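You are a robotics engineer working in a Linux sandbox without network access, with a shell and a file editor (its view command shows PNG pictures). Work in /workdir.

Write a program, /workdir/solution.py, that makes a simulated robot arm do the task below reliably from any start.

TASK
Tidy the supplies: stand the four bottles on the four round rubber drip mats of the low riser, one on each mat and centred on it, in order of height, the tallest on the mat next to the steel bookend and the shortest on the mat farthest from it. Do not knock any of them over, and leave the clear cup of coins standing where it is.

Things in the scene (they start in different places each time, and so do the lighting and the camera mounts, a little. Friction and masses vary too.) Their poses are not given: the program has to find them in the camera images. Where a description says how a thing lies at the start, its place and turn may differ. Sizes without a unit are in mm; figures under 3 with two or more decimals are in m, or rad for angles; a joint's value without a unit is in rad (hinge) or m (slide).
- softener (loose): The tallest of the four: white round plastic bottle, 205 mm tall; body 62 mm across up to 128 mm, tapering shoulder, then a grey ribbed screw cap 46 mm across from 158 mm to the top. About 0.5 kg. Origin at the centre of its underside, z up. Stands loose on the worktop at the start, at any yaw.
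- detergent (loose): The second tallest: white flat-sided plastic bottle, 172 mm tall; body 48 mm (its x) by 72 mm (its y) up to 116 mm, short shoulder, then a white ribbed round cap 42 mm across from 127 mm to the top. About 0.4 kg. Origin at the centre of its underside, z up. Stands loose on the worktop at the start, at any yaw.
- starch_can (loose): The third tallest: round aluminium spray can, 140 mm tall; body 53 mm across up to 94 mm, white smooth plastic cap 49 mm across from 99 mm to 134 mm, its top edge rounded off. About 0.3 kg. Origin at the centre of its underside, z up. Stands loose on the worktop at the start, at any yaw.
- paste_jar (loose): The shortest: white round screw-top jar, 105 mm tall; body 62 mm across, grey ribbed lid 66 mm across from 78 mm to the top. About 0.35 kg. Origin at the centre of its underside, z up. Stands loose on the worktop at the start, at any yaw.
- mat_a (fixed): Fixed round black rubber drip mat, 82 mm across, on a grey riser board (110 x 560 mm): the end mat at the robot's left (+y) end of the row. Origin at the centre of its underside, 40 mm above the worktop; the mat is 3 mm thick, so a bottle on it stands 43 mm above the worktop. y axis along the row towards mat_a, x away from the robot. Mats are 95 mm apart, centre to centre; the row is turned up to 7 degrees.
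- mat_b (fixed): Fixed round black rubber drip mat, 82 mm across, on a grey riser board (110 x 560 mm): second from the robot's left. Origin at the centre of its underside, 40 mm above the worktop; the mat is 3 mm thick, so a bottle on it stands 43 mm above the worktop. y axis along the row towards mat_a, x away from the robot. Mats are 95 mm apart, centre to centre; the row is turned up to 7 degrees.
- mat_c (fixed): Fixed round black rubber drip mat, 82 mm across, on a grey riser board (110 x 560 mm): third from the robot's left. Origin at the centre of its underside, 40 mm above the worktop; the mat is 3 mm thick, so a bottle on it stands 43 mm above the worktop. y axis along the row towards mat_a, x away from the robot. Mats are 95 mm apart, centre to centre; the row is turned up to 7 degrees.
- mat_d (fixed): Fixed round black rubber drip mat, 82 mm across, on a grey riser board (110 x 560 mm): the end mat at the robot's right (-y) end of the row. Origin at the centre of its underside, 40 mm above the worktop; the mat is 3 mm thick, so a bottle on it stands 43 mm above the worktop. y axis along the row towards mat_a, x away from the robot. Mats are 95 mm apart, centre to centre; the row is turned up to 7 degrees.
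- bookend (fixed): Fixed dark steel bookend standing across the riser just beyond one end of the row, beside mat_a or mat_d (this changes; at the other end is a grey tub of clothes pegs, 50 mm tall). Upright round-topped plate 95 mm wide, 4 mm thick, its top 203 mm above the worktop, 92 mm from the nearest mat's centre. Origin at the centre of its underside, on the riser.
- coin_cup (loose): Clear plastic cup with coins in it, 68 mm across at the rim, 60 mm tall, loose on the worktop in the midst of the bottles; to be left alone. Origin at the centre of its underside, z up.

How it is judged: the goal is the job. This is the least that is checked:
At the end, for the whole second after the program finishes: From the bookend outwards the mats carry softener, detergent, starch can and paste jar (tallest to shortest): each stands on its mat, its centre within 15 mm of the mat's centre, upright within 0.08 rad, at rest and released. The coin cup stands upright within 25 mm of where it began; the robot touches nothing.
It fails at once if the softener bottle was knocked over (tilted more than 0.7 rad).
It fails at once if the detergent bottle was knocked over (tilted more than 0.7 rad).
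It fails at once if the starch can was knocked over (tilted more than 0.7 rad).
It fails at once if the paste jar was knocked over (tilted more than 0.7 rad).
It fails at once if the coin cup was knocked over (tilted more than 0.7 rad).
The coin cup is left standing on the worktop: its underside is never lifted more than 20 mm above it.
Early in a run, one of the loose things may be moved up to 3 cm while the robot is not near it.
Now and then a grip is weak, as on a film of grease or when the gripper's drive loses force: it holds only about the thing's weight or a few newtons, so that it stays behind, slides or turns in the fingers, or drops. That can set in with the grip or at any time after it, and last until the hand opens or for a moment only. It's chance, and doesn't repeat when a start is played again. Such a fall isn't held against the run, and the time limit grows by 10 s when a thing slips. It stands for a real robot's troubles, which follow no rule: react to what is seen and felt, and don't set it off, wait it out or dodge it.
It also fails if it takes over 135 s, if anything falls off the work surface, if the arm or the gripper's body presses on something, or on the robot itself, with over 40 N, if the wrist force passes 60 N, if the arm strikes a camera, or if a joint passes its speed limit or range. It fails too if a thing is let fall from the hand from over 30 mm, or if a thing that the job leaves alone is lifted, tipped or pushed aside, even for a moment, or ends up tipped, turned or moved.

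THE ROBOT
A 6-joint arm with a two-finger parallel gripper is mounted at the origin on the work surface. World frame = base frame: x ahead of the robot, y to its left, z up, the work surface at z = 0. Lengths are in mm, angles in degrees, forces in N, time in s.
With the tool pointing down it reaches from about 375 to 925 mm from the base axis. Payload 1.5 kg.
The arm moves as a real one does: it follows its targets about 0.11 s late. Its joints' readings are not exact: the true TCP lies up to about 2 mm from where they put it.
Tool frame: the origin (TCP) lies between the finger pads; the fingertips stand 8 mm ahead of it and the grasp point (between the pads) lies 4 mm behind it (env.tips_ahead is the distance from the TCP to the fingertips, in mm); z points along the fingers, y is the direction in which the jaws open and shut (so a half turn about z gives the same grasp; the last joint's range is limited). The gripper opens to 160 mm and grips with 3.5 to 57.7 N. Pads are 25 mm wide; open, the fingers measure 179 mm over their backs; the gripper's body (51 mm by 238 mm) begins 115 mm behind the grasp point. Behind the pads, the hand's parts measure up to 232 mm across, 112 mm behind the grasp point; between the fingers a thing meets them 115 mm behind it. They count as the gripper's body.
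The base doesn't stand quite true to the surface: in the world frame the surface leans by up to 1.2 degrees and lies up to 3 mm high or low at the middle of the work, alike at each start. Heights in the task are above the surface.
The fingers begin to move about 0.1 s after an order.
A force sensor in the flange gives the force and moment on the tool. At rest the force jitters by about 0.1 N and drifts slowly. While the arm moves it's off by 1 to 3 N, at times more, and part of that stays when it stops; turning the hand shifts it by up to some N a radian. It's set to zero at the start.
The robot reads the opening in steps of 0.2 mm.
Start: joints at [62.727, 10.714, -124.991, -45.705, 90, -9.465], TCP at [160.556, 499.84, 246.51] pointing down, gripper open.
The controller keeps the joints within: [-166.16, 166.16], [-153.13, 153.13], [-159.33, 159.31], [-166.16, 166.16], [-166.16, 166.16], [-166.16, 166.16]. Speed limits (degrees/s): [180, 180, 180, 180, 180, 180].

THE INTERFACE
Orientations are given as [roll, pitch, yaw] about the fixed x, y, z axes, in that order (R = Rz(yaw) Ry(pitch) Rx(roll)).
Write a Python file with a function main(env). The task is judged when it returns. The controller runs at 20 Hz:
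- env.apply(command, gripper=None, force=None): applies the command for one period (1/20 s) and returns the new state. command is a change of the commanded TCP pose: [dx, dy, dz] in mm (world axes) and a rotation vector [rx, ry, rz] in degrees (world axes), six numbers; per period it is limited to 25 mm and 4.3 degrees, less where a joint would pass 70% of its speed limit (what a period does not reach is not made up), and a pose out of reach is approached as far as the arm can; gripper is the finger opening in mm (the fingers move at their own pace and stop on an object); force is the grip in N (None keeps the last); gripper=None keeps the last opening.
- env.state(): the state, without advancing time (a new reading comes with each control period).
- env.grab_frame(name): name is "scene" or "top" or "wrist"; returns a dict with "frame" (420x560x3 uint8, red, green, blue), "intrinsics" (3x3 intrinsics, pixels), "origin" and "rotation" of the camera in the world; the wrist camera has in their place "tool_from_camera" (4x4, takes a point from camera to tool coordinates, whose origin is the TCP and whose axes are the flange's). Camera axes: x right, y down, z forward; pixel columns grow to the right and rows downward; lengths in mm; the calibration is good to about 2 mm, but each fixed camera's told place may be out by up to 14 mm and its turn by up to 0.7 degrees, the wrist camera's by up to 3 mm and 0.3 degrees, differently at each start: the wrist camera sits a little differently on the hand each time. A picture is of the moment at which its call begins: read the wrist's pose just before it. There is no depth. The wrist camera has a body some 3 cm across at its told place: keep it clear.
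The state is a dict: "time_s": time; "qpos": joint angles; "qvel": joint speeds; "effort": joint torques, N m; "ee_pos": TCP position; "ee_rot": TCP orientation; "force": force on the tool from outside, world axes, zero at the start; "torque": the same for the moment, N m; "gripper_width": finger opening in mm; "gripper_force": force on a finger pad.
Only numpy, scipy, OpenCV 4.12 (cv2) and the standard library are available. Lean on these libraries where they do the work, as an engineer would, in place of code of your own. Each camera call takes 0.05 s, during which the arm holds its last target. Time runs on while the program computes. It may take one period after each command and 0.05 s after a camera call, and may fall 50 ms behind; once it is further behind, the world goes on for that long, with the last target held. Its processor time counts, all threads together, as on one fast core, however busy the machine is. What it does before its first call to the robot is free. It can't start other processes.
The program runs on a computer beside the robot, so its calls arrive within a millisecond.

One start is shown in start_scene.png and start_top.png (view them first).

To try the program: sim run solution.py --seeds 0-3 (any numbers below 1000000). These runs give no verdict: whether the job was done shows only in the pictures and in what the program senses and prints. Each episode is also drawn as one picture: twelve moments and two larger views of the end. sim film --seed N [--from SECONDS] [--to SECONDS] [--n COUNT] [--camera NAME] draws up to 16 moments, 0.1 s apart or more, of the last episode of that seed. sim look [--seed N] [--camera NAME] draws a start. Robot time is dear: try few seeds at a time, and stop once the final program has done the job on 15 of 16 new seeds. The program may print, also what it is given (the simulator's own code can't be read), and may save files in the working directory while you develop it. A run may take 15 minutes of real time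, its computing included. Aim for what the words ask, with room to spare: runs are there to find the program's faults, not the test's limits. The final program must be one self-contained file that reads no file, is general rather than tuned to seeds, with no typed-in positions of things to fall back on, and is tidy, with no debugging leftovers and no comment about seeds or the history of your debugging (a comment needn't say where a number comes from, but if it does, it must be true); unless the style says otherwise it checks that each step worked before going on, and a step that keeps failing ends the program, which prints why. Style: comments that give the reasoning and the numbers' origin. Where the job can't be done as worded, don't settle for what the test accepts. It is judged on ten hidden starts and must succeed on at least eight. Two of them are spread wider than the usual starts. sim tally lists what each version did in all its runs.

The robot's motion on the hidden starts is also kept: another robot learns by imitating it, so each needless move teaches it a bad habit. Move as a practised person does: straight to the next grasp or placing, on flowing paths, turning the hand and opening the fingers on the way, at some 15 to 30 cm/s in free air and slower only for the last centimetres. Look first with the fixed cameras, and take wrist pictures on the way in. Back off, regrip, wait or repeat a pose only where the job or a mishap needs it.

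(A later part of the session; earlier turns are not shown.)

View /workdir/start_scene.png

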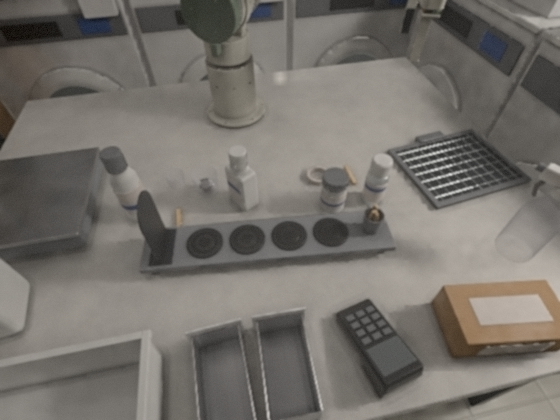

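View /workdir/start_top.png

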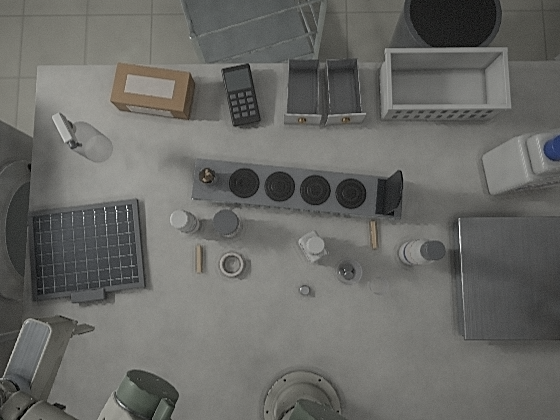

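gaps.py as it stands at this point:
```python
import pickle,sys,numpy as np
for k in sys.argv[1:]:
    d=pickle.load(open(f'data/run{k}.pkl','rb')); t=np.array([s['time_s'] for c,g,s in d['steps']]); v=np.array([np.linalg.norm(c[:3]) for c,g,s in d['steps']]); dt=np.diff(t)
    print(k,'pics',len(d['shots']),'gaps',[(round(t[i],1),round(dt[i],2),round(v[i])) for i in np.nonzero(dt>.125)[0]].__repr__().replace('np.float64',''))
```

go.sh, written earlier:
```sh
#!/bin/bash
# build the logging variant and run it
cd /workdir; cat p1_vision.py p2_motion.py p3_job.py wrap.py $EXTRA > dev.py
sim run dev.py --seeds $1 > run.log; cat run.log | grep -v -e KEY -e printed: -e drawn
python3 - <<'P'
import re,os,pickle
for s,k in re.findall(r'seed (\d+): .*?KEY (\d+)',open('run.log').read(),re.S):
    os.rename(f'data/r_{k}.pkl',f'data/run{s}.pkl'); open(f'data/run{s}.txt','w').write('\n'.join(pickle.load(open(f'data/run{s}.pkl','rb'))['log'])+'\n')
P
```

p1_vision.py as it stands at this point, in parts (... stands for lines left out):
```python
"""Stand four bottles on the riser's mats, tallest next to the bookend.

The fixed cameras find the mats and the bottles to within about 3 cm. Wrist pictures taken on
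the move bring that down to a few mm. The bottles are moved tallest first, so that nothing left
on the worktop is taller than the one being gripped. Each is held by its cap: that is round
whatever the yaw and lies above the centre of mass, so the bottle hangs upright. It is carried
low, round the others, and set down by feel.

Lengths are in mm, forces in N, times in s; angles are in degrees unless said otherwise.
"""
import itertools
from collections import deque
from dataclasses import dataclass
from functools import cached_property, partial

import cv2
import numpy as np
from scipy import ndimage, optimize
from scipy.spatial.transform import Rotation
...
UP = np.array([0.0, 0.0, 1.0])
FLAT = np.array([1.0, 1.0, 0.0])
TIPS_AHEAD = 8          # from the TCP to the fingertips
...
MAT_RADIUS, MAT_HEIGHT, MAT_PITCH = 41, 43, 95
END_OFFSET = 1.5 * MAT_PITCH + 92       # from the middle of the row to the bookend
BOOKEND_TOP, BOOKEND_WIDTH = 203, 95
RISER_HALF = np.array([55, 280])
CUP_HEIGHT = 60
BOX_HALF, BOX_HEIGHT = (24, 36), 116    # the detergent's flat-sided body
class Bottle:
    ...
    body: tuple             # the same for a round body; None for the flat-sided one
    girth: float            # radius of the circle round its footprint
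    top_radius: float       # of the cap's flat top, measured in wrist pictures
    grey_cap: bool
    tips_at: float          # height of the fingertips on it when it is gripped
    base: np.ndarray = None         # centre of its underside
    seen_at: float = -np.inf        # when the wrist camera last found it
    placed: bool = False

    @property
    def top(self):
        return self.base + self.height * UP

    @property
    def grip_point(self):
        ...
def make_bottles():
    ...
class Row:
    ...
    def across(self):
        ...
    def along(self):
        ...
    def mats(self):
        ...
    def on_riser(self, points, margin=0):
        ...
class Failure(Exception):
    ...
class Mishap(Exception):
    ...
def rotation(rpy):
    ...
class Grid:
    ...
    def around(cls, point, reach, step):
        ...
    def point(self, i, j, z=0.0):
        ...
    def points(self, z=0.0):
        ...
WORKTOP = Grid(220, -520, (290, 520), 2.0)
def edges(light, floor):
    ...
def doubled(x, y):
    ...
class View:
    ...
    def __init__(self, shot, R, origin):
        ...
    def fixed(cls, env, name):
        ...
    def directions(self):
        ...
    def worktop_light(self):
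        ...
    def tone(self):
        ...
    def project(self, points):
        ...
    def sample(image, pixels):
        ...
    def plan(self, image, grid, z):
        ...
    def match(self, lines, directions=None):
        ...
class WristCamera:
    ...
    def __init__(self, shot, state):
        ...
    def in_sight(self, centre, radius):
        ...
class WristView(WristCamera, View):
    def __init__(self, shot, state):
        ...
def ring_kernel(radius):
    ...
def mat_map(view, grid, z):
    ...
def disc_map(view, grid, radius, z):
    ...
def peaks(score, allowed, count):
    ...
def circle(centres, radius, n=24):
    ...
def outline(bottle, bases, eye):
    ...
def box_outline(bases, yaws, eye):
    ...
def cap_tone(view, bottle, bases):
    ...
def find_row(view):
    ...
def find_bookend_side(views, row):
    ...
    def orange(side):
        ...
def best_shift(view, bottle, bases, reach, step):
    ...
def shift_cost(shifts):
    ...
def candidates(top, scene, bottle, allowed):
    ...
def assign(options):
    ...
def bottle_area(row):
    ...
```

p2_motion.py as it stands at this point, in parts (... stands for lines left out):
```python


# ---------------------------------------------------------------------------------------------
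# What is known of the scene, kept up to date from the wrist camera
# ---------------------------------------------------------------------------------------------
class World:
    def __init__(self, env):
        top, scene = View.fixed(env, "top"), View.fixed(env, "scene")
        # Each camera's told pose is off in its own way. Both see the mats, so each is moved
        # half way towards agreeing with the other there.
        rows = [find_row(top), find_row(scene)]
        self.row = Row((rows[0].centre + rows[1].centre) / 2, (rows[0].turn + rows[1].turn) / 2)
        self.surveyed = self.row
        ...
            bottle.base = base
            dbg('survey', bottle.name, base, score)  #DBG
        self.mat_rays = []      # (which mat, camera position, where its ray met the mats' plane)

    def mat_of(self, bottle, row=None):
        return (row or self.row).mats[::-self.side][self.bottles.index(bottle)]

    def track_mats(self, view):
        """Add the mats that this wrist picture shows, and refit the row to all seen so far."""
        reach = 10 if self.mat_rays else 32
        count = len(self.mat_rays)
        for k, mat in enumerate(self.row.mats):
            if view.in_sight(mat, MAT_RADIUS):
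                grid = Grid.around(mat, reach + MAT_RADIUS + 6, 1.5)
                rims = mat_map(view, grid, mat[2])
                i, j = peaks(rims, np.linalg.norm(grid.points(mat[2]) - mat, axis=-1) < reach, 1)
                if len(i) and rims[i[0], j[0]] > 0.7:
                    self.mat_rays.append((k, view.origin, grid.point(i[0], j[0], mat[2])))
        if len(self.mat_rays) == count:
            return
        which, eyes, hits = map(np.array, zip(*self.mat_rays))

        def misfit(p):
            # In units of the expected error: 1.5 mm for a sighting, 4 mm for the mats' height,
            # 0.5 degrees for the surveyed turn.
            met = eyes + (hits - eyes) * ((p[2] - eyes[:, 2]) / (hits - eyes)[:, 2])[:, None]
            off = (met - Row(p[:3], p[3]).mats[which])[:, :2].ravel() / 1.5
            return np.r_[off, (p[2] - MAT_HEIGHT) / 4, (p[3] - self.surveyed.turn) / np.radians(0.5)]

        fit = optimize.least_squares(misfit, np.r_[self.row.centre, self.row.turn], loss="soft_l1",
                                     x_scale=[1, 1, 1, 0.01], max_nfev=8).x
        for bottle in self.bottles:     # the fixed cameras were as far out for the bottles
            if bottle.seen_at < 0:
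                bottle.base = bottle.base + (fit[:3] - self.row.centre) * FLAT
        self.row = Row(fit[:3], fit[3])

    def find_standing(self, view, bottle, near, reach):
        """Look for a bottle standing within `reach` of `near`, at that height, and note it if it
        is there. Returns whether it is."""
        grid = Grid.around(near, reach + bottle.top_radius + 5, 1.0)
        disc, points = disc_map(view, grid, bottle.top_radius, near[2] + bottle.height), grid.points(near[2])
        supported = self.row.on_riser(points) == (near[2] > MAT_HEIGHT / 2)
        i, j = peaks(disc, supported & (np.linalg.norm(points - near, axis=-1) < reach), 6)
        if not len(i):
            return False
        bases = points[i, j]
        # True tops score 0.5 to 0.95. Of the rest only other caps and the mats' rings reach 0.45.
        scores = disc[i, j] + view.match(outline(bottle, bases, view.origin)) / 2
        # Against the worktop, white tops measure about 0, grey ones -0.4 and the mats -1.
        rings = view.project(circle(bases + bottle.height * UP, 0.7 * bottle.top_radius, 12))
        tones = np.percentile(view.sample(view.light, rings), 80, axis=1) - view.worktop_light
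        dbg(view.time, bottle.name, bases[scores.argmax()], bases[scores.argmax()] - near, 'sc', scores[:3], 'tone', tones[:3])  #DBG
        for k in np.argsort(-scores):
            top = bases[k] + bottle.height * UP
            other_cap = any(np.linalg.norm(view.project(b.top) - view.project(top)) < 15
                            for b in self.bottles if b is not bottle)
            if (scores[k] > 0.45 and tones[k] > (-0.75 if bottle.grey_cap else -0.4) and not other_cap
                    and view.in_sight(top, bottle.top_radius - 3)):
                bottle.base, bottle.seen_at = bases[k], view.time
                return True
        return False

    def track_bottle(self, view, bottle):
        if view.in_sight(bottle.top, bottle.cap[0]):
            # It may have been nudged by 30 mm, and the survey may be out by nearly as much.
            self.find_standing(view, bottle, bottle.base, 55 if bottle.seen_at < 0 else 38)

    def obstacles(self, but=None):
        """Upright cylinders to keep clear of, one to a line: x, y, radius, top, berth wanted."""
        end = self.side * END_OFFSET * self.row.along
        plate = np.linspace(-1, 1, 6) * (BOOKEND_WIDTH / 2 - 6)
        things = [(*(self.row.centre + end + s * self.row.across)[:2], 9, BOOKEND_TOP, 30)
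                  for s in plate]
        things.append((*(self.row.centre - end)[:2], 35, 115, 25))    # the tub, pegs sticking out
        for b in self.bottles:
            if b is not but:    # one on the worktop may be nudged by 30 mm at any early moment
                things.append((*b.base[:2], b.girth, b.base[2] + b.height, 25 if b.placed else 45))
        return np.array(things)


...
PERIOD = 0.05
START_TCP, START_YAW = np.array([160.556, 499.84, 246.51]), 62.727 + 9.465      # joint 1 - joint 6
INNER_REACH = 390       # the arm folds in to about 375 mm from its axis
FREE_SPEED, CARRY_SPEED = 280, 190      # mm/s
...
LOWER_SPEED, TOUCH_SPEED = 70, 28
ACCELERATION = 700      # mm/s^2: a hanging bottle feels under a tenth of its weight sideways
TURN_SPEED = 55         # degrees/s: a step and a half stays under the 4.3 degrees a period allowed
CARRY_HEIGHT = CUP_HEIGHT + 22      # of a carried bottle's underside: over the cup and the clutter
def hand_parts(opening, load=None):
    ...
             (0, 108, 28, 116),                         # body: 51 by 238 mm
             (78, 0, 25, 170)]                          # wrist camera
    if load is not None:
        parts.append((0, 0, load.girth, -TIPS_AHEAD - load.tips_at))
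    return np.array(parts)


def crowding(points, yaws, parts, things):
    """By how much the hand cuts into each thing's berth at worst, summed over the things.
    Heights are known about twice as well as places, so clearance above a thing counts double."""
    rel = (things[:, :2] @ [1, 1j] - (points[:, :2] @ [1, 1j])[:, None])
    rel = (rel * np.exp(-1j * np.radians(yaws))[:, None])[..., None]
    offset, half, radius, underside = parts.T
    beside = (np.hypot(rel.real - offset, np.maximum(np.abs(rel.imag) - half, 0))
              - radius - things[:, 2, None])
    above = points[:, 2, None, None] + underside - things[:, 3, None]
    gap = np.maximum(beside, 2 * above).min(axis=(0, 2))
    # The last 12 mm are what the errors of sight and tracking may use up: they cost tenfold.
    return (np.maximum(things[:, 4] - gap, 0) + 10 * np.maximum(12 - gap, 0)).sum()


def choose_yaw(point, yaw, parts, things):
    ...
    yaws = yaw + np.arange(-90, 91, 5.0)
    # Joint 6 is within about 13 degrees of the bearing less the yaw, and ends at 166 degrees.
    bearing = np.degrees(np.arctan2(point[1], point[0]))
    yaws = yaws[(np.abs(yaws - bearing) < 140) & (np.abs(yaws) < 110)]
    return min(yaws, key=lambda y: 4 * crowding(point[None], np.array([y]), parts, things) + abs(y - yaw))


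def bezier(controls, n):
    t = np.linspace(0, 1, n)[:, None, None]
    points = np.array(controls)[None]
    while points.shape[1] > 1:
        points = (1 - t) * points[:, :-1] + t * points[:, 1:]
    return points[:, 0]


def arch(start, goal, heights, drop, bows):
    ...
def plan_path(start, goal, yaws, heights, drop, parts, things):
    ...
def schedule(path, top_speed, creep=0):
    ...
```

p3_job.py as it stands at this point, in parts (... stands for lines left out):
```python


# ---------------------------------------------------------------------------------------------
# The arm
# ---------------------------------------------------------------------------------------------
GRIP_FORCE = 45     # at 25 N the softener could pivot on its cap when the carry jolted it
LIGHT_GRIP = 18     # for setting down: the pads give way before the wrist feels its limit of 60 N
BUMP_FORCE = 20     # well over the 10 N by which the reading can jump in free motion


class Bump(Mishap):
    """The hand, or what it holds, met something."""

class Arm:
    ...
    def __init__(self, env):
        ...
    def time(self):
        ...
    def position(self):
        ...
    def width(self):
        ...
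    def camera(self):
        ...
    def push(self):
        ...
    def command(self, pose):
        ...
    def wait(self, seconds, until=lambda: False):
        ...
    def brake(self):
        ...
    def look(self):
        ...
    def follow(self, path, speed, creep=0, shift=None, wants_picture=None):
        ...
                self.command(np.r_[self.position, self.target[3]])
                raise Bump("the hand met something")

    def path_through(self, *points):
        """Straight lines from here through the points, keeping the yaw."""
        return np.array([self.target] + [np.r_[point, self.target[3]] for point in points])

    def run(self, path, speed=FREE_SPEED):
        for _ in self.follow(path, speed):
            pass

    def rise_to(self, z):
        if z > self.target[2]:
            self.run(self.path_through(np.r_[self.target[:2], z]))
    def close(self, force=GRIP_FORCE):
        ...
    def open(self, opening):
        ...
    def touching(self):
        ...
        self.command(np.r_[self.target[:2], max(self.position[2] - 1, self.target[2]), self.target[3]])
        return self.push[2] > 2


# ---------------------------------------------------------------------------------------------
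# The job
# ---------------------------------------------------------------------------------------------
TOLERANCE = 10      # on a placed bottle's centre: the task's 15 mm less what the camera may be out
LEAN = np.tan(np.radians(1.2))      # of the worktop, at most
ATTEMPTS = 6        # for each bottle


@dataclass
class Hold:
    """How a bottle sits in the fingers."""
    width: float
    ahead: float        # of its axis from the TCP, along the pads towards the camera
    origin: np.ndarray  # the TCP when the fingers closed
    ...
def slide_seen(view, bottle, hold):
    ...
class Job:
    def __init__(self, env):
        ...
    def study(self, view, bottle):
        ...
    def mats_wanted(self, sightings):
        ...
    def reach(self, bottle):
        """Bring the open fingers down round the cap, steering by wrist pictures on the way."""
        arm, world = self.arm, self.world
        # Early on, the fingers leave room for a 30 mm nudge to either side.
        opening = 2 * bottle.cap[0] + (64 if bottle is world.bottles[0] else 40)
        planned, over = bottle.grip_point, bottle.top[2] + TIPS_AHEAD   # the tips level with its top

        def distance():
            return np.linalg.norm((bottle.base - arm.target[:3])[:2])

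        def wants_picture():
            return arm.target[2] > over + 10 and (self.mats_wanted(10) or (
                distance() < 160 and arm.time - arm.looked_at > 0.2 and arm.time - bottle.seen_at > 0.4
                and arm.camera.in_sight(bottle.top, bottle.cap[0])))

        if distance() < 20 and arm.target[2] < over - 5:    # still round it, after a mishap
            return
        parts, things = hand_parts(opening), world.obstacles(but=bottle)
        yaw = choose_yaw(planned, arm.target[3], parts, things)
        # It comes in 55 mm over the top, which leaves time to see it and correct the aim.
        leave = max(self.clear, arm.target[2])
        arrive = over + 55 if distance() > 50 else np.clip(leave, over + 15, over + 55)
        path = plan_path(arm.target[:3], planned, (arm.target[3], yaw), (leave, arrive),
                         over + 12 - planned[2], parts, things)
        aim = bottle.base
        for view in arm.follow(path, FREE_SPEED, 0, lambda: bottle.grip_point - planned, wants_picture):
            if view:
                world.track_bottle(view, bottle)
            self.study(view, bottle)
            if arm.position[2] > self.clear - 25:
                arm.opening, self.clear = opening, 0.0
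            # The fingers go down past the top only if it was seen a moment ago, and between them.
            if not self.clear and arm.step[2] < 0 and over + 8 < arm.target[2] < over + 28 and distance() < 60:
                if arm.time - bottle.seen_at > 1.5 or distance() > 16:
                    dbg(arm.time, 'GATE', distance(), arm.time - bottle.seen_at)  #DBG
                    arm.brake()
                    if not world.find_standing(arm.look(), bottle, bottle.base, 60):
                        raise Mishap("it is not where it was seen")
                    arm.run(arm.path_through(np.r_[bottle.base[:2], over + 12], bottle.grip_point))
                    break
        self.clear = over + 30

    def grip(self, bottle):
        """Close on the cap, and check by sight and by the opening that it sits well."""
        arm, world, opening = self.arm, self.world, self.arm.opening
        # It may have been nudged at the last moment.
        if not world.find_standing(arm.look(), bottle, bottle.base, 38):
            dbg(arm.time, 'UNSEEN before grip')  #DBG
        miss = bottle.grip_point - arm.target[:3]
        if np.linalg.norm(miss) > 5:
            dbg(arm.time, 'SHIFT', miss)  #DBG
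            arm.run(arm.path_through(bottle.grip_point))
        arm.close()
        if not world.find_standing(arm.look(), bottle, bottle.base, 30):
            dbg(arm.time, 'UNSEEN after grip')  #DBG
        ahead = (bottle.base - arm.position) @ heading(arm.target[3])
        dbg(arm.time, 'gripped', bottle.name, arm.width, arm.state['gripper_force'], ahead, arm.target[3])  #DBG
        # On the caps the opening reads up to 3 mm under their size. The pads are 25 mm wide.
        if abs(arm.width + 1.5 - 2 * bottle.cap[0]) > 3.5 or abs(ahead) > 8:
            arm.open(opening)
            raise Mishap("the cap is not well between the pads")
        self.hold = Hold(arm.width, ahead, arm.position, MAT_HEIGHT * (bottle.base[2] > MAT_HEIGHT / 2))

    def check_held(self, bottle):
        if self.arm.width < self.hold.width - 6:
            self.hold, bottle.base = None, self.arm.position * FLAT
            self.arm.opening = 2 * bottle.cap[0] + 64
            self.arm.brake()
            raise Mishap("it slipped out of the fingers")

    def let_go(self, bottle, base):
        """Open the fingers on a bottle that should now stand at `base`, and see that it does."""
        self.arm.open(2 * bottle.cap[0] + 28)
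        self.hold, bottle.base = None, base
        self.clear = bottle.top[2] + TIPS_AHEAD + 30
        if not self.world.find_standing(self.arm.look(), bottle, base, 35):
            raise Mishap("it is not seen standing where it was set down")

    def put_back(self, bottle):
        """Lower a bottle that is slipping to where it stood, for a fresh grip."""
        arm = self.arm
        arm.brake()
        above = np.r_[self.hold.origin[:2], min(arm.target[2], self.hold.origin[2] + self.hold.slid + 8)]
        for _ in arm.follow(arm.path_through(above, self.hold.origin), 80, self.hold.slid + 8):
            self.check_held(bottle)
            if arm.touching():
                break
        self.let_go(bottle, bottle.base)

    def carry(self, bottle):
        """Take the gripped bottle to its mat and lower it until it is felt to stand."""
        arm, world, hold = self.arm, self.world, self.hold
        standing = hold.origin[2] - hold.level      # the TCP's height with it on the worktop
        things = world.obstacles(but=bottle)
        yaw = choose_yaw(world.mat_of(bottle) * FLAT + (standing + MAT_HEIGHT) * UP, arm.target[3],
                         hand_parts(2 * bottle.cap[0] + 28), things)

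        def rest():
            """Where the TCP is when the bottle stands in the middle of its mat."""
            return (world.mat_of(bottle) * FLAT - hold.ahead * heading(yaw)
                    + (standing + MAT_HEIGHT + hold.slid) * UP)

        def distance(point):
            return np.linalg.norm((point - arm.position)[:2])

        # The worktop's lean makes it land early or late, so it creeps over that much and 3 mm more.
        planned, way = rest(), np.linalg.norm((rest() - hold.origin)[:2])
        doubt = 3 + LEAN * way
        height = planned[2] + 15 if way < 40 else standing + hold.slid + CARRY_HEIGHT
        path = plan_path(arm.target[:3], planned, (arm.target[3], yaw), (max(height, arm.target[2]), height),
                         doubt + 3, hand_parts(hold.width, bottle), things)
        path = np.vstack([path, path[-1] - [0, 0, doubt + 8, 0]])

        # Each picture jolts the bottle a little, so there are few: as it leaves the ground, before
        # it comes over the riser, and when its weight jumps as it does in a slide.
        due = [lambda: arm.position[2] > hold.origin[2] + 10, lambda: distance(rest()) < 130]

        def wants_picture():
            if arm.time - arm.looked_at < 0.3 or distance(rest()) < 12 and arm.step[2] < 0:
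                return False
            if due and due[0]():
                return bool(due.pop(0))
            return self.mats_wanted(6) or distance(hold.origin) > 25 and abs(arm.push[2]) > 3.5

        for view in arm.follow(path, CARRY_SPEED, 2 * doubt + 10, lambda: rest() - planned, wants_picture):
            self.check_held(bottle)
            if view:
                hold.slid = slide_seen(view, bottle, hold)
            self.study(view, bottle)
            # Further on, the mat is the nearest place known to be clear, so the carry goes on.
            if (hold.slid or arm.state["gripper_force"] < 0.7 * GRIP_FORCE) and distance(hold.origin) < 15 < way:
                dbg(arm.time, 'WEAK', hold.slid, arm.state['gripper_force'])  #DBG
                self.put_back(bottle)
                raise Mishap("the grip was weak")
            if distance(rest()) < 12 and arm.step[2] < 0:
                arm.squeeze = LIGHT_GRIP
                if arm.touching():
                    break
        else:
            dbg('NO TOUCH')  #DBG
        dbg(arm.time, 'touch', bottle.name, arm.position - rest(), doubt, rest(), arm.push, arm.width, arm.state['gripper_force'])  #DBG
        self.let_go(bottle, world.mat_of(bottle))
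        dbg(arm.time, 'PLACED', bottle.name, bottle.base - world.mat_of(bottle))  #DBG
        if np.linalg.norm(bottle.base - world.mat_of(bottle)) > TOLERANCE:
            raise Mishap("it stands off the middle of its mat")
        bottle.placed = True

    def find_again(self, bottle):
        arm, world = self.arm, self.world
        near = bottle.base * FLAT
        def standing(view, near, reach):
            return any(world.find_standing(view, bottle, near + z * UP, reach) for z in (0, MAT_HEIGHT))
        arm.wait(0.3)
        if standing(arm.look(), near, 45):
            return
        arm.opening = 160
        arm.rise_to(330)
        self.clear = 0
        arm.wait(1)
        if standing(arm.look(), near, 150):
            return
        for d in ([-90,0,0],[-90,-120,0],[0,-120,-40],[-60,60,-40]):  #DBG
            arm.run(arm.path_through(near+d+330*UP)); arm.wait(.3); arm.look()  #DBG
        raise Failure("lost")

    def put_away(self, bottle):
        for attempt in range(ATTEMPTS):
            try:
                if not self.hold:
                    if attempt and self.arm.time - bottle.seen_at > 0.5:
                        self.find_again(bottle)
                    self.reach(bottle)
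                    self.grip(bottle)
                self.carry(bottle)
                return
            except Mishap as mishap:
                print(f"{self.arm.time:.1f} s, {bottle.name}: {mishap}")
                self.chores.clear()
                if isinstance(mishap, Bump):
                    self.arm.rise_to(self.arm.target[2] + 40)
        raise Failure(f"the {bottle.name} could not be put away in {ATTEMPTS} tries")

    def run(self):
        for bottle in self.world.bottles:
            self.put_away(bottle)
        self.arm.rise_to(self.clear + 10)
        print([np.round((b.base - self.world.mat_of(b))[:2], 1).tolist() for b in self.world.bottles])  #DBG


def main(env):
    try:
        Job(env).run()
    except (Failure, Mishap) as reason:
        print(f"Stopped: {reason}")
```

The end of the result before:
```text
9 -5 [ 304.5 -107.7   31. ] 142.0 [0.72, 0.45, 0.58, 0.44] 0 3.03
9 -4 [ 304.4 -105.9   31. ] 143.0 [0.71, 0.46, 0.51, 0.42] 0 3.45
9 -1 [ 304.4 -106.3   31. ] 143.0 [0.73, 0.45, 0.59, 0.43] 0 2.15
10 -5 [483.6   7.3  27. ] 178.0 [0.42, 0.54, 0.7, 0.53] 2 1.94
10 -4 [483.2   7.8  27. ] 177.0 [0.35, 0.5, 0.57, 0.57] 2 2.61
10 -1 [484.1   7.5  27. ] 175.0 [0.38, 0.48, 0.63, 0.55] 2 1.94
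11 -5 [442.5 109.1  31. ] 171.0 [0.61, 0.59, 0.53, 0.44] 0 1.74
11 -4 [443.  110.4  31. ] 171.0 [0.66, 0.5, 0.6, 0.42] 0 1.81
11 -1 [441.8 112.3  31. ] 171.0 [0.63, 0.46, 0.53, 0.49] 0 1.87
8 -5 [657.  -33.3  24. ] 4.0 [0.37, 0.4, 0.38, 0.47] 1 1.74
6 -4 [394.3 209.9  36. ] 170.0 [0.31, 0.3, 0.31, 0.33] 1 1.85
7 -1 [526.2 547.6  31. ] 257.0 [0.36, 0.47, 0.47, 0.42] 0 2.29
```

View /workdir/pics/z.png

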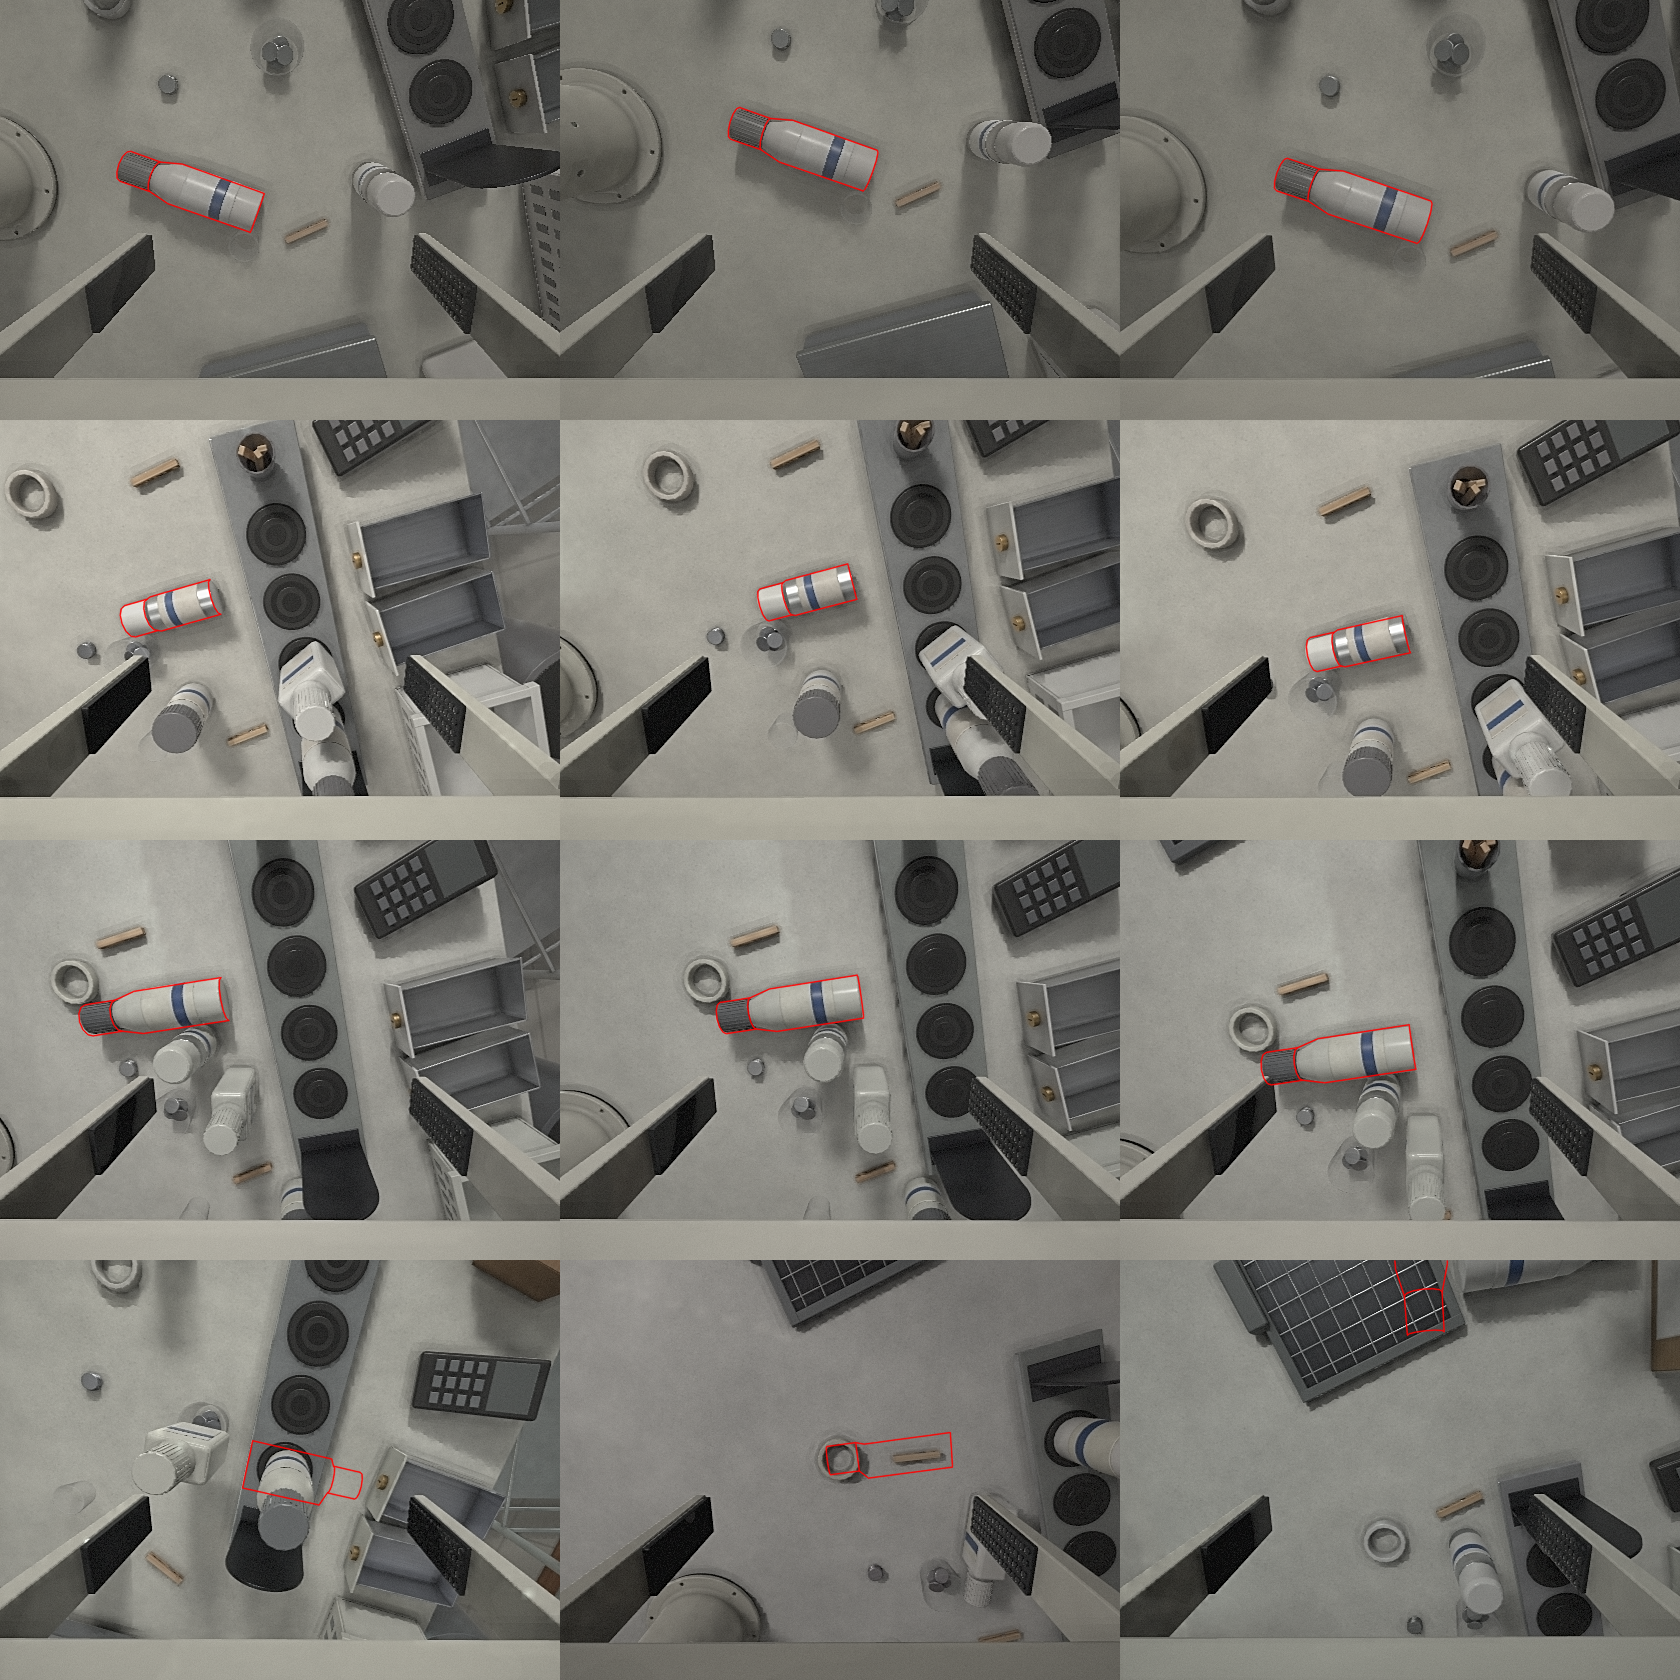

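```bash
cd /workdir; python3 - <<'E'
s=open('p1_vision.py').read()
s=s.replace('''    placed: bool = False
''','''    lost: bool = False              # after a mishap: `base` is only where to start looking
    placed: bool = False
''')
s=s.replace('''taken on
the move bring that down to a few mm. The bottles are moved tallest first, so that nothing left
on the worktop is taller than the one being gripped. Each is held by its cap: that is round
whatever the yaw and lies above the centre of mass, so the bottle hangs upright. It is carried
low, round the others, and set down by feel.
''','''taken on
the move bring that down to a few mm. Each bottle is held by its cap: that is round whatever the
yaw and lies above the centre of mass, so the bottle hangs upright. It is carried round the other
bottles, just high enough to pass over the coin cup, and set down by feel. The cup is never looked
for: the fingers, and what they carry, stay above its height. A bottle that slips is gripped anew;
one that has dropped is searched for, and stood up again if it fell over.
''')
open('p1_vision.py','w').write(s)

s=open('p2_motion.py').read()
s=s.replace("def find_standing(self, view, bottle, near, reach):","def find_standing(self, view, bottle, near, reach, least=0.45):").replace("scores[k] > 0.45 and","scores[k] > least and")
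s=s.replace('''    def track_mats''','''    def on_its_mat(self, bottle):
        return not bottle.lost and np.linalg.norm(bottle.base - self.mat_of(bottle)) < TOLERANCE

    def track_mats''')
s=s.replace('''class World:
''','''TOLERANCE = 10      # on a placed bottle's centre: the task's 15 mm less what the camera may be out


class World:
''')
s=s.replace('''            if bottle.seen_at < 0:
                bottle.base''','''            if bottle.seen_at < 0:
                bottle.base''')
s=s.replace('''    def obstacles(''','''    def find_fallen(self, view, bottle, near, reach):
        """The middle and the yaw of the bottle if it lies on the worktop in this picture, or None."""
        score, middle, yaw = find_lying(view, bottle, near, reach, lambda p: ~self.row.on_riser(p, 15))
        dbg(view.time, 'lying', bottle.name, score, middle, yaw)  #DBG
        # In trial pictures lying bottles scored over 0.55, and other things under 0.5.
        return (middle, yaw) if score > 0.5 else None

    def seen_in_place(self, scene, bottle):
        """Whether a picture from the scene camera shows the bottle standing on its mat."""
        base = best_shift(scene, bottle, self.mat_of(bottle, self.row_in_scene)[None], 16, 2)
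        match = scene.match(outline(bottle, base, scene.origin))[0]
        dbg('FINAL', bottle.name, match, base[0] - self.mat_of(bottle, self.row_in_scene))  #DBG
        return match > 0.2

    def obstacles(''')
a=s.index("def crowding("); b=s.index("def bezier")
s=s[:a]+'''def gaps(points, yaws, parts, things):
    """The hand's least clearance from each thing over the poses. Heights are known about twice as
    well as places, so clearance above a thing counts double."""
    rel = things[:, :2] @ [1, 1j] - (points[:, :2] @ [1, 1j])[:, None]
    rel = (rel * np.exp(-1j * np.radians(yaws))[:, None])[..., None]
    offset, half, radius, underside = parts.T
    beside = (np.hypot(rel.real - offset, np.maximum(np.abs(rel.imag) - half, 0))
              - radius - things[:, 2, None])
    above = points[:, 2, None, None] + underside - things[:, 3, None]
    return np.maximum(beside, 2 * above).min(axis=(0, 2))


def crowding(points, yaws, parts, things):
    """By how much the hand cuts into the things' berths. The last 12 mm are what the errors of
    sight and tracking may use up, so they cost tenfold."""
    gap = gaps(points, yaws, parts, things)
    return (np.maximum(things[:, 4] - gap, 0) + 10 * np.maximum(12 - gap, 0)).sum()


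def within_wrist_range(point, yaws):
    """Joint 6 is within about 13 degrees of the point's bearing less the yaw, and ends at 166.
    Yaws are also kept where they stay in range for every bearing of the work."""
    return yaws[(np.abs(yaws - np.degrees(np.arctan2(point[1], point[0]))) < 145) & (np.abs(yaws) < 100)]


def choose_yaw(point, yaw, parts, things):
    """The least turn from `yaw` that leaves the hand room at `point`."""
    return min(within_wrist_range(point, yaw + np.arange(-90, 91, 5.0)),
               key=lambda y: 4 * crowding(point[None], np.array([y]), parts, things) + abs(y - yaw))


'''+s[b:]
open('p2_motion.py','w').write(s)

s=open('p3_job.py').read()
s=s.replace("TOLERANCE = 10      # on a placed bottle's centre: the task's 15 mm less what the camera may be out\n","")
s=s.replace("GRIP_FORCE = 45     # at 25 N the softener could pivot on its cap when the carry jolted it\n","""GRIP_FORCE = 38     # at 25 N a jolt can pivot the softener on its cap
FULL_GRIP = 57      # the gripper's utmost, for a bottle that starts to slip
HINGE_GRIP = 9      # holds a bottle's weight, yet lets that weight swing it upright
""")
s=s.replace("ATTEMPTS = 6        # for each bottle\n","""ATTEMPTS = 6        # for each bottle
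LOOKOUT = 310       # TCP height for searching: well over the softener on its mat, at 248 mm
""")
s=s.replace('''        # Early on, the fingers leave room for a 30 mm nudge to either side.
        opening = 2 * bottle.cap[0] + (64 if bottle is world.bottles[0] else 40)
''','''        opening = 2 * bottle.cap[0] + SPARE_OPENING
''')
s=s.replace("ATTEMPTS = 6 ","SPARE_OPENING = 44  # over a cap's width on the way in: 22 mm either side\nATTEMPTS = 6 ")
s=s.replace("        aim = bottle.base\n","")
s=s.replace('''            arm.run(arm.path_through(np.r_[bottle.base[:2], over + 12]''','''            arm.run(arm.path_through(np.r_[bottle.base[:2], over + 12]''')
s=s.replace('''                        raise Mishap("it is not where it was seen")''','''                        bottle.lost = True
                        raise Mishap("it is not where it was seen")''')
a=s.index("        # It may have been nudged at the last moment."); b=s.index("        ahead = (bottle.base")
s=s[:a]+'''        # It may have been nudged at the last moment. So close to the fingers and in their shade,
        # its top matches less well than from afar.
        if not world.find_standing(arm.look(), bottle, bottle.base, 38, 0.35):
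            dbg(arm.time, 'UNSEEN before grip')  #DBG
        if np.linalg.norm(bottle.grip_point - arm.target[:3]) > 5:
            dbg(arm.time, 'SHIFT', bottle.grip_point - arm.target[:3])  #DBG
            arm.run(arm.path_through(bottle.grip_point))
        arm.close()
        if not world.find_standing(arm.look(), bottle, bottle.base, 30, 0.3):
            dbg(arm.time, 'UNSEEN after grip')  #DBG
'''+s[b:]
s=s.replace('''        # On the caps the opening reads up to 3 mm under their size. The pads are 25 mm wide.
        if abs(arm.width + 1.5 - 2 * bottle.cap[0]) > 3.5 or abs(ahead) > 8:
            arm.open(opening)
''','''        if not self.holds_cap(bottle) or abs(ahead) > 8:    # the pads reach 12.5 mm either way
            arm.open(opening)
            bottle.lost = True
''')
s=s.replace('''    def grip(self''','''    def holds_cap(self, bottle):
        """On the caps the opening reads 0 to 3 mm under their given size."""
        return abs(self.arm.width + 1.5 - 2 * bottle.cap[0]) < 3.5

    def grip(self''')
s=s.replace('''            self.hold, bottle.base = None, self.arm.position * FLAT
            self.arm.opening = 2 * bottle.cap[0] + 64
''','''            self.hold, bottle.base, bottle.lost = None, self.arm.position * FLAT, True
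            self.arm.opening = 2 * bottle.cap[0] + SPARE_OPENING
''')
s=s.replace('''base, 35):
            raise''','''base, 35, 0.35):
            bottle.lost = True
            raise''')
s=s.replace('''            # Further on, the mat is the nearest place known to be clear, so the carry goes on.
            if (hold.slid or arm.state["gripper_force"] < 0.7 * GRIP_FORCE) and distance(hold.origin) < 15 < way:
                dbg(arm.time, 'WEAK', hold.slid, arm.state['gripper_force'])  #DBG
                self.put_back(bottle)
                raise Mishap("the grip was weak")
            if distance(rest()) < 12 and arm.step[2] < 0:
                arm.squeeze = LIGHT_GRIP
                if arm.touching():
                    break
        else:
            dbg('NO TOUCH')  #DBG
''','''            if distance(rest()) < 12 and arm.step[2] < 0:
                if arm.squeeze < FULL_GRIP:
                    arm.squeeze = LIGHT_GRIP
                if arm.touching():
                    break
            elif arm.squeeze == GRIP_FORCE and (hold.slid or arm.state["gripper_force"] < 0.8 * GRIP_FORCE):
                dbg(arm.time, 'WEAK', hold.slid, arm.state['gripper_force'], distance(hold.origin))  #DBG
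                arm.squeeze = FULL_GRIP
                if distance(hold.origin) < 15 < way:
                    self.put_back(bottle)
                    raise Mishap("the grip was weak")
                # Further on, the mat is the nearest place known to be clear, so the carry goes on.
                due.insert(0, lambda: True)
        else:
            # A weak grip slides on the cap before a push is felt. The path ends below where the mat
            # can be, so the bottle stands there all the same; let_go checks that it does.
            dbg('NO TOUCH')  #DBG
''')
a=s.index("        dbg(arm.time, 'PLACED'"); b=s.index("def main(")
s=s[:a]+'''        dbg(arm.time, 'PLACED', bottle.name, bottle.base - world.mat_of(bottle))  #DBG

    def look_down_on(self, point, yaw=None):
        """Take a picture from high up with `point` in the clear part of it, ahead of the fingers."""
        arm = self.arm
        yaw = np.clip(arm.target[3], -80, 80) if yaw is None else yaw
        spot = point * FLAT - 40 * heading(yaw)
        # Far enough out that straight moves between such spots stay within reach.
        spot = np.clip(spot, [INNER_REACH + 10, -400, LOOKOUT], [720, 450, LOOKOUT])
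        arm.rise_to(LOOKOUT)
        arm.opening, self.clear = 160, 0.0
        arm.run(np.array([arm.target, np.r_[spot, yaw]]))
        arm.wait(0.2)
        return arm.look()

    def search(self, bottle):
        """Find a lost bottle, and stand it up if it has fallen."""
        arm, world, near = self.arm, self.world, bottle.base * FLAT

        def standing(view, point, reach):
            return any(world.find_standing(view, bottle, point + z * UP, reach) for z in (0, MAT_HEIGHT))

        arm.wait(0.3)       # for the fingers to open and the bottle to settle
        if standing(arm.look(), near, 45):
            return
        for aside in (0, 200, -200, 400, -400):     # the wrist camera covers about 400 mm
            point = near + [0, aside, 0]
            view = self.look_down_on(point)
            # A low round thing, like the roll of tape, can pass for a cap from one place but not two.
            if standing(view, point, 180) and world.find_standing(
                    self.look_down_on(bottle.base - 60 * heading(arm.target[3])), bottle, bottle.base, 7):
                return
            fallen = world.find_fallen(view, bottle, point, 200)
            if fallen:
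                self.stand_up(bottle, *fallen)
                return
        raise Failure(f"the {bottle.name} can't be found")

    def stand_up(self, bottle, middle, direction):
        """Pinch a lying bottle's cap lightly and lift it, so that it swings upright by its own
        weight, then set it down where its body lay."""
        arm, world = self.arm, self.world
        yaws = within_wrist_range(middle, direction + 180 * np.arange(-3, 2))
        yaw = min(yaws, key=lambda y: abs(y - arm.target[3]))
        fallen = world.find_fallen(self.look_down_on(middle, yaw), bottle, middle, 40)
        if not fallen or np.linalg.norm(fallen[0] - middle) > 8:
            bottle.base = middle * FLAT
            raise Mishap("it has not come to rest")
        middle, direction = fallen
        yaw += (direction - yaw + 90) % 180 - 90
        # The pads pinch the middle of the cap 5 mm behind the TCP, so the tips pass its axis by 13.
        pinch, opening = np.mean(bottle.cap[1:]), 2 * bottle.cap[0] + 20
        cap = middle + (pinch - bottle.height / 2) * heading(direction) - 5 * UP
        room = gaps(cap[None], np.array([yaw]), hand_parts(opening), world.obstacles(but=bottle)).min()
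        dbg(arm.time, 'STAND', cap, yaw, room)  #DBG
        if room < 3 or np.linalg.norm(cap[:2]) < INNER_REACH - 15:
            raise Failure(f"the {bottle.name} has fallen where the hand can't get at its cap")
        arm.opening, bottle.base = opening, middle * FLAT
        arm.run(np.array([arm.target, np.r_[cap[:2], LOOKOUT - 30, yaw], np.r_[cap, yaw]]), creep=20)
        arm.close(HINGE_GRIP)
        if not self.holds_cap(bottle):
            arm.open(opening)
            raise Mishap("the fingers missed its cap")
        # The cap goes round the foot and a little higher, so that the bottle ends hanging free.
        base = (middle + (bottle.girth + 10 - bottle.height / 2) * heading(direction)) * FLAT
        hanging = base + (pinch + 15) * UP
        swing = bezier([cap, np.r_[cap[:2], hanging[2]], hanging], 20)
        self.hold = Hold(arm.width, 0, base + (pinch - 5) * UP, 0)
        for _ in arm.follow(arm.path_through(*swing), 120):
            self.check_held(bottle)
        arm.wait(0.4)
        self.lower(bottle, arm.path_through(self.hold.origin - 12 * UP), 32)
        self.let_go(bottle, base, settle=0.6)

    def put_away(self, bottle):
        for _ in range(ATTEMPTS):
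            try:
                if bottle.lost:
                    self.search(bottle)
                    bottle.lost = False
                if not self.hold and not self.world.on_its_mat(bottle):
                    self.reach(bottle)
                    self.grip(bottle)
                if self.hold:
                    self.carry(bottle)
                if not self.world.on_its_mat(bottle):
                    raise Mishap("it stands off the middle of its mat")
                bottle.placed = True
                return
            except Mishap as mishap:
                print(f"{self.arm.time:.1f} s, {bottle.name}: {mishap}")
                self.chores.clear()
                if isinstance(mishap, Bump):
                    self.arm.rise_to(self.arm.target[2] + 40)
                    bottle.lost = not self.hold
        raise Failure(f"the {bottle.name} could not be put away in {ATTEMPTS} tries")

    def order(self):
        """Tallest first, since the hand then has most room over those that remain. But a thing may
        be nudged early on unless the hand is down beside it, which it is not on a tall bottle's cap;
        so the job opens with the can or the jar, whichever is handier."""
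        arm, world = self.arm, self.world

        def effort(bottle):
            point, things = bottle.grip_point, world.obstacles(but=bottle)
            parts = hand_parts(2 * bottle.cap[0] + SPARE_OPENING)
            yaw = choose_yaw(point, arm.target[3], parts, things)
            return np.linalg.norm(point - arm.position) + 10 * crowding(point[None], np.array([yaw]), parts, things)

        first = min(world.bottles[2:], key=effort)
        return [first] + [bottle for bottle in world.bottles if bottle is not first]

    def run(self):
        waiting = self.order()
        for _ in range(2):
            for bottle in waiting:
                self.put_away(bottle)
            self.arm.rise_to(self.clear + 10)
            # The last one has just been seen from the wrist; the others may have been knocked since.
            scene = View.fixed(self.env, "scene")
            waiting = [b for b in self.world.bottles
                       if b is not waiting[-1] and not self.world.seen_in_place(scene, b)]
            if not waiting:
                print("All four bottles stand on their mats.")
                print([np.round((b.base - self.world.mat_of(b))[:2], 1).tolist() for b in self.world.bottles])  #DBG
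                return
            for bottle in waiting:
                bottle.lost, bottle.placed = True, False
        raise Failure(f"the scene camera doesn't show the {waiting[0].name} on its mat")


'''+s[b:]
s=s.replace('''    def let_go(self, bottle, base):''','''    def lower(self, bottle, path, creep):
        """Go down a path that ends on the worktop, until the held bottle is felt to stand."""
        for _ in self.arm.follow(path, LOWER_SPEED, creep):
            self.check_held(bottle)
            if self.arm.touching():
                break

    def let_go(self, bottle, base, settle=0.0):''')
s=s.replace('''        self.hold, bottle.base = None, base
''','''        self.arm.wait(settle)
        self.hold, bottle.base = None, base
''')
s=s.replace('''        for _ in arm.follow(arm.path_through(above, self.hold.origin), 80, self.hold.slid + 8):
            self.check_held(bottle)
            if arm.touching():
                break
''','''        self.lower(bottle, arm.path_through(above, self.hold.origin), self.hold.slid + 8)
''')
s=s.replace('''    def run(self, path, speed=FREE_SPEED):
        for _ in self.follow(path, speed):''','''    def run(self, path, creep=0):
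        for _ in self.follow(path, FREE_SPEED, creep):''')
open('p3_job.py','w').write(s)
E
./go.sh 12-19; grep -E "UNSEEN|GATE|SHIFT|WEAK|NO T|FINAL" data/run1[2-9].txt; grep -h touch data/run1[2-9].txt;  python3 gaps.py 12 13 14 15 16 17 18 19
```

```text
seed 12: ran (30.04 s, 0.99 s of it while the program computed)
  peaks (forces smoothed over 0.04 s; joint_speed as a share of its limit): {'wrist_N': 17.61, 'joint_speed': 0.33}
    All four bottles stand on their mats.
    [[-1.1, -0.8], [-1.1, -1.0], [1.0, -1.0], [0.1, -0.8]]
seed 13: ran (28.8 s, 0.75 s of it while the program computed)
  peaks (forces smoothed over 0.04 s; joint_speed as a share of its limit): {'wrist_N': 20.57, 'joint_speed': 0.41}
    All four bottles stand on their mats.
    [[-0.5, -2.6], [1.0, -4.0], [1.0, -1.0], [3.8, -2.8]]
seed 14: ran (27.87 s, 0.82 s of it while the program computed)
  peaks (forces smoothed over 0.04 s; joint_speed as a share of its limit): {'wrist_N': 21.93, 'joint_speed': 0.35}
    All four bottles stand on their mats.
    [[0.0, 1.0], [-1.0, -1.0], [0.5, -1.6], [1.0, -3.0]]
seed 15: ran (28.52 s, 0.78 s of it while the program computed)
  peaks (forces smoothed over 0.04 s; joint_speed as a share of its limit): {'wrist_N': 13.66, 'joint_speed': 0.31}
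    All four bottles stand on their mats.
    [[1.3, 1.3], [2.2, 4.8], [-1.0, 2.0], [1.1, -3.1]]
seed 16: ran (29.89 s, 0.74 s of it while the program computed)
  peaks (forces smoothed over 0.04 s; joint_speed as a share of its limit): {'wrist_N': 15.07, 'joint_speed': 0.39}
    All four bottles stand on their mats.
    [[-1.0, 0.0], [-3.0, 1.0], [-1.8, -0.1], [1.0, 3.0]]
seed 17: ran (28.23 s, 0.78 s of it while the program computed)
  peaks (forces smoothed over 0.04 s; joint_speed as a share of its limit): {'wrist_N': 12.57, 'joint_speed': 0.31}
    All four bottles stand on their mats.
    [[0.1, 0.2], [0.0, 0.1], [1.0, 0.0], [-0.2, -2.9]]
seed 18: ran (30.49 s, 0.84 s of it while the program computed)
  peaks (forces smoothed over 0.04 s; joint_speed as a share of its limit): {'wrist_N': 28.78, 'joint_speed': 0.4}
    All four bottles stand on their mats.
    [[0.0, -2.0], [-1.0, 1.1], [0.0, 0.0], [0.1, -2.6]]
seed 19: ran (26.62 s, 0.78 s of it while the program computed)
  peaks (forces smoothed over 0.04 s; joint_speed as a share of its limit): {'wrist_N': 11.32, 'joint_speed': 0.34}
    All four bottles stand on their mats.
    [[-1.4, -0.7], [-1.0, 1.1], [-1.0, 0.0], [-0.6, -4.1]]
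8 run
data/run12.txt:FINAL softener 0.85 [-4.  0.  0.]
data/run12.txt:FINAL detergent 0.50 [-2.  4.  0.]
data/run12.txt:FINAL paste jar 0.65 [-2.  6.  0.]
data/run13.txt:FINAL softener 0.82 [-2.  2.  0.]
data/run13.txt:FINAL detergent 0.46 [-2.  4.  0.]
data/run13.txt:FINAL paste jar 0.78 [4. 4. 0.]
data/run14.txt:20.87 GATE 3.64 5.95
data/run14.txt:FINAL softener 0.79 [0. 2. 0.]
data/run14.txt:FINAL detergent 0.53 [-2.  2.  0.]
data/run14.txt:FINAL starch can 0.67 [0. 2. 0.]
data/run15.txt:FINAL softener 0.81 [2. 4. 0.]
data/run15.txt:FINAL detergent 0.75 [2. 6. 0.]
data/run15.txt:FINAL paste jar 0.73 [2. 2. 0.]
data/run16.txt:8.08 GATE 29.75 0.00
data/run16.txt:FINAL softener 0.82 [0. 2. 0.]
data/run16.txt:FINAL detergent 0.66 [-2.  2.  0.]
data/run16.txt:FINAL starch can 0.63 [0. 0. 0.]
data/run17.txt:FINAL softener 0.80 [-4.  4.  0.]
data/run17.txt:FINAL detergent 0.63 [-4.  2.  0.]
data/run17.txt:FINAL paste jar 0.79 [-2. -2.  0.]
data/run18.txt:3.54 SHIFT [ 0.56 -6.83 -0.  ]
data/run18.txt:FINAL softener 0.76 [-2. -2.  0.]
data/run18.txt:FINAL detergent 0.41 [0. 0. 0.]
data/run18.txt:FINAL paste jar 0.69 [-2.  2.  0.]
data/run19.txt:FINAL softener 0.81 [-2.  0.  0.]
data/run19.txt:FINAL detergent 0.53 [-4.  2.  0.]
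data/run19.txt:FINAL paste jar 0.79 [0. 0. 0.]
7.94 touch paste jar [0.94 0.68 2.63] 7.15 [ 634.59 -124.92  121.83] [-6.19  2.   11.15] 63.56 17.93
15.19 touch softener [1.09 1.09 6.1 ] 10.03 [657.26 160.22 217.58] [-5.74  0.5  11.99] 43.56 17.89
20.04 touch detergent [1.75 0.59 1.73] 5.53 [650.02  65.16 186.66] [-7.4  2.3 16. ] 39.60 17.93
27.44 touch starch can [ 0.92 -0.21  1.96] 11.27 [642.65 -29.94 153.76] [-2.31 -0.76  5.8 ] 48.51 17.80
6.65 touch paste jar [3.12 0.99 3.91] 7.93 [662.72 210.82 121.46] [-9.7  -1.36 19.77] 63.56 17.92
13.50 touch softener [ 1.77 -0.41  2.67] 9.03 [646.29 -77.22 217.61] [-2.11  1.    9.62] 43.56 18.00
20.35 touch detergent [1.52 0.45 5.61] 10.50 [651.63  19.63 186.59] [-6.59  0.27 17.81] 39.60 17.96
26.20 touch starch can [1.52 0.5  2.73] 8.33 [657.25 114.98 153.74] [-8.51 -0.76 19.99] 48.71 18.00
7.32 touch starch can [1.01 0.33 7.38] 12.87 [665.75 -93.31 153.37] [-8.56  2.79 15.31] 48.71 17.94
13.47 touch softener [ 0.96  0.55 -1.1 ] 10.33 [647.47  94.65 217.62] [-4.99 -0.26 12.08] 43.56 17.90
18.82 touch detergent [1.55 0.62 3.82] 7.32 [656.26   0.17 186.73] [-9.69  2.12 18.58] 39.60 18.08
25.32 touch paste jar [ 1.22 -0.4   5.01] 8.63 [ 673.6  -189.55  121.5 ] [-13.6    4.96  22.43] 63.56 17.87
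6.28 touch paste jar [1.47 0.84 4.37] 8.02 [653.54 220.9  121.43] [-11.75  -3.66  27.97] 63.76 17.85
13.53 touch softener [ 1.67 -0.15  2.39] 8.72 [621.49 -60.67 217.65] [-2.52  1.56  9.78] 43.56 17.92
20.48 touch detergent [ 2.12  0.85 -0.28] 10.48 [633.55  35.55 186.83] [-5.6   1.18 14.94] 39.60 17.93
25.93 touch starch can [1.07 1.08 3.22] 6.67 [641.7  129.05 154.04] [-5.9   0.04 11.82] 48.71 17.82
6.38 touch starch can [1.3  1.61 3.48] 7.58 [654.48 124.67 153.29] [-7.98  0.56 16.05] 48.71 17.89
12.88 touch softener [1.52 0.75 5.37] 9.55 [648.2  -66.51 217.38] [-6.47  2.86 13.13] 43.56 17.96
20.03 touch detergent [1.53 1.13 7.44] 11.31 [651.46  28.54 186.76] [-7.14  2.97 15.27] 39.60 18.16
27.29 touch paste jar [1.5  1.55 0.56] 10.27 [658.46 219.33 121.74] [-8.2   0.14 15.07] 63.56 17.96
9.68 touch paste jar [ 1.14 -0.92  7.21] 14.31 [ 617.5  -310.86  121.47] [-2.88  4.2  11.78] 63.56 17.94
15.53 touch softener [1.46 0.28 3.56] 6.96 [626.94 -26.67 217.71] [-5.36  1.51 12.88] 43.56 17.95
20.68 touch detergent [ 1.47 -0.24  3.1 ] 6.66 [ 623.84 -121.29  186.72] [-5.69  2.89 16.72] 39.60 17.88
25.63 touch starch can [ 1.25 -0.7   1.88] 5.19 [ 620.74 -216.52  153.76] [-8.18  3.51 18.73] 48.71 17.90
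7.54 touch paste jar [ 0.58 -0.15  3.93] 9.63 [ 507.67 -166.58  121.09] [-15.19   6.32  28.43] 63.56 17.88
14.49 touch softener [1.39 1.14 3.85] 8.55 [537.46 118.82 217.59] [-4.16  1.44 11.44] 43.56 17.88
22.49 touch detergent [1.52 0.38 0.54] 10.37 [526.96  23.   186.88] [-2.15  0.86  9.75] 39.60 18.00
27.89 touch starch can [1.35 0.15 1.14] 6.83 [517.72 -70.69 153.86] [-10.01   4.77  23.3 ] 48.71 18.05
6.22 touch paste jar [1.1  0.68 4.89] 8.51 [661.47 258.61 121.49] [-0.   -2.49  5.95] 63.76 17.95
12.97 touch softener [ 1.43 -0.28 -0.05] 7.51 [629.1  -25.86 217.74] [-6.4   1.33 15.41] 43.56 17.83
17.82 touch detergent [1.04 0.61 2.29] 5.76 [640.52  72.85 186.83] [-5.18  0.37 13.72] 39.60 17.78
24.02 touch starch can [1.36 0.44 1.21] 9.37 [649.77 164.09 153.81] [-6.22 -1.2  16.57] 48.51 17.80
12 pics 39 gaps []
13 pics 41 gaps [((5.2), (0.15), 14), ((5.7), (0.15), 9)]
14 pics 40 gaps [((22.8), (0.2), 14), ((24.1), (0.15), 14)]
15 pics 36 gaps []
16 pics 39 gaps [((25.8), (0.16), 14)]
17 pics 38 gaps []
18 pics 37 gaps [((4.9), (0.15), 14)]
19 pics 36 gaps []
```

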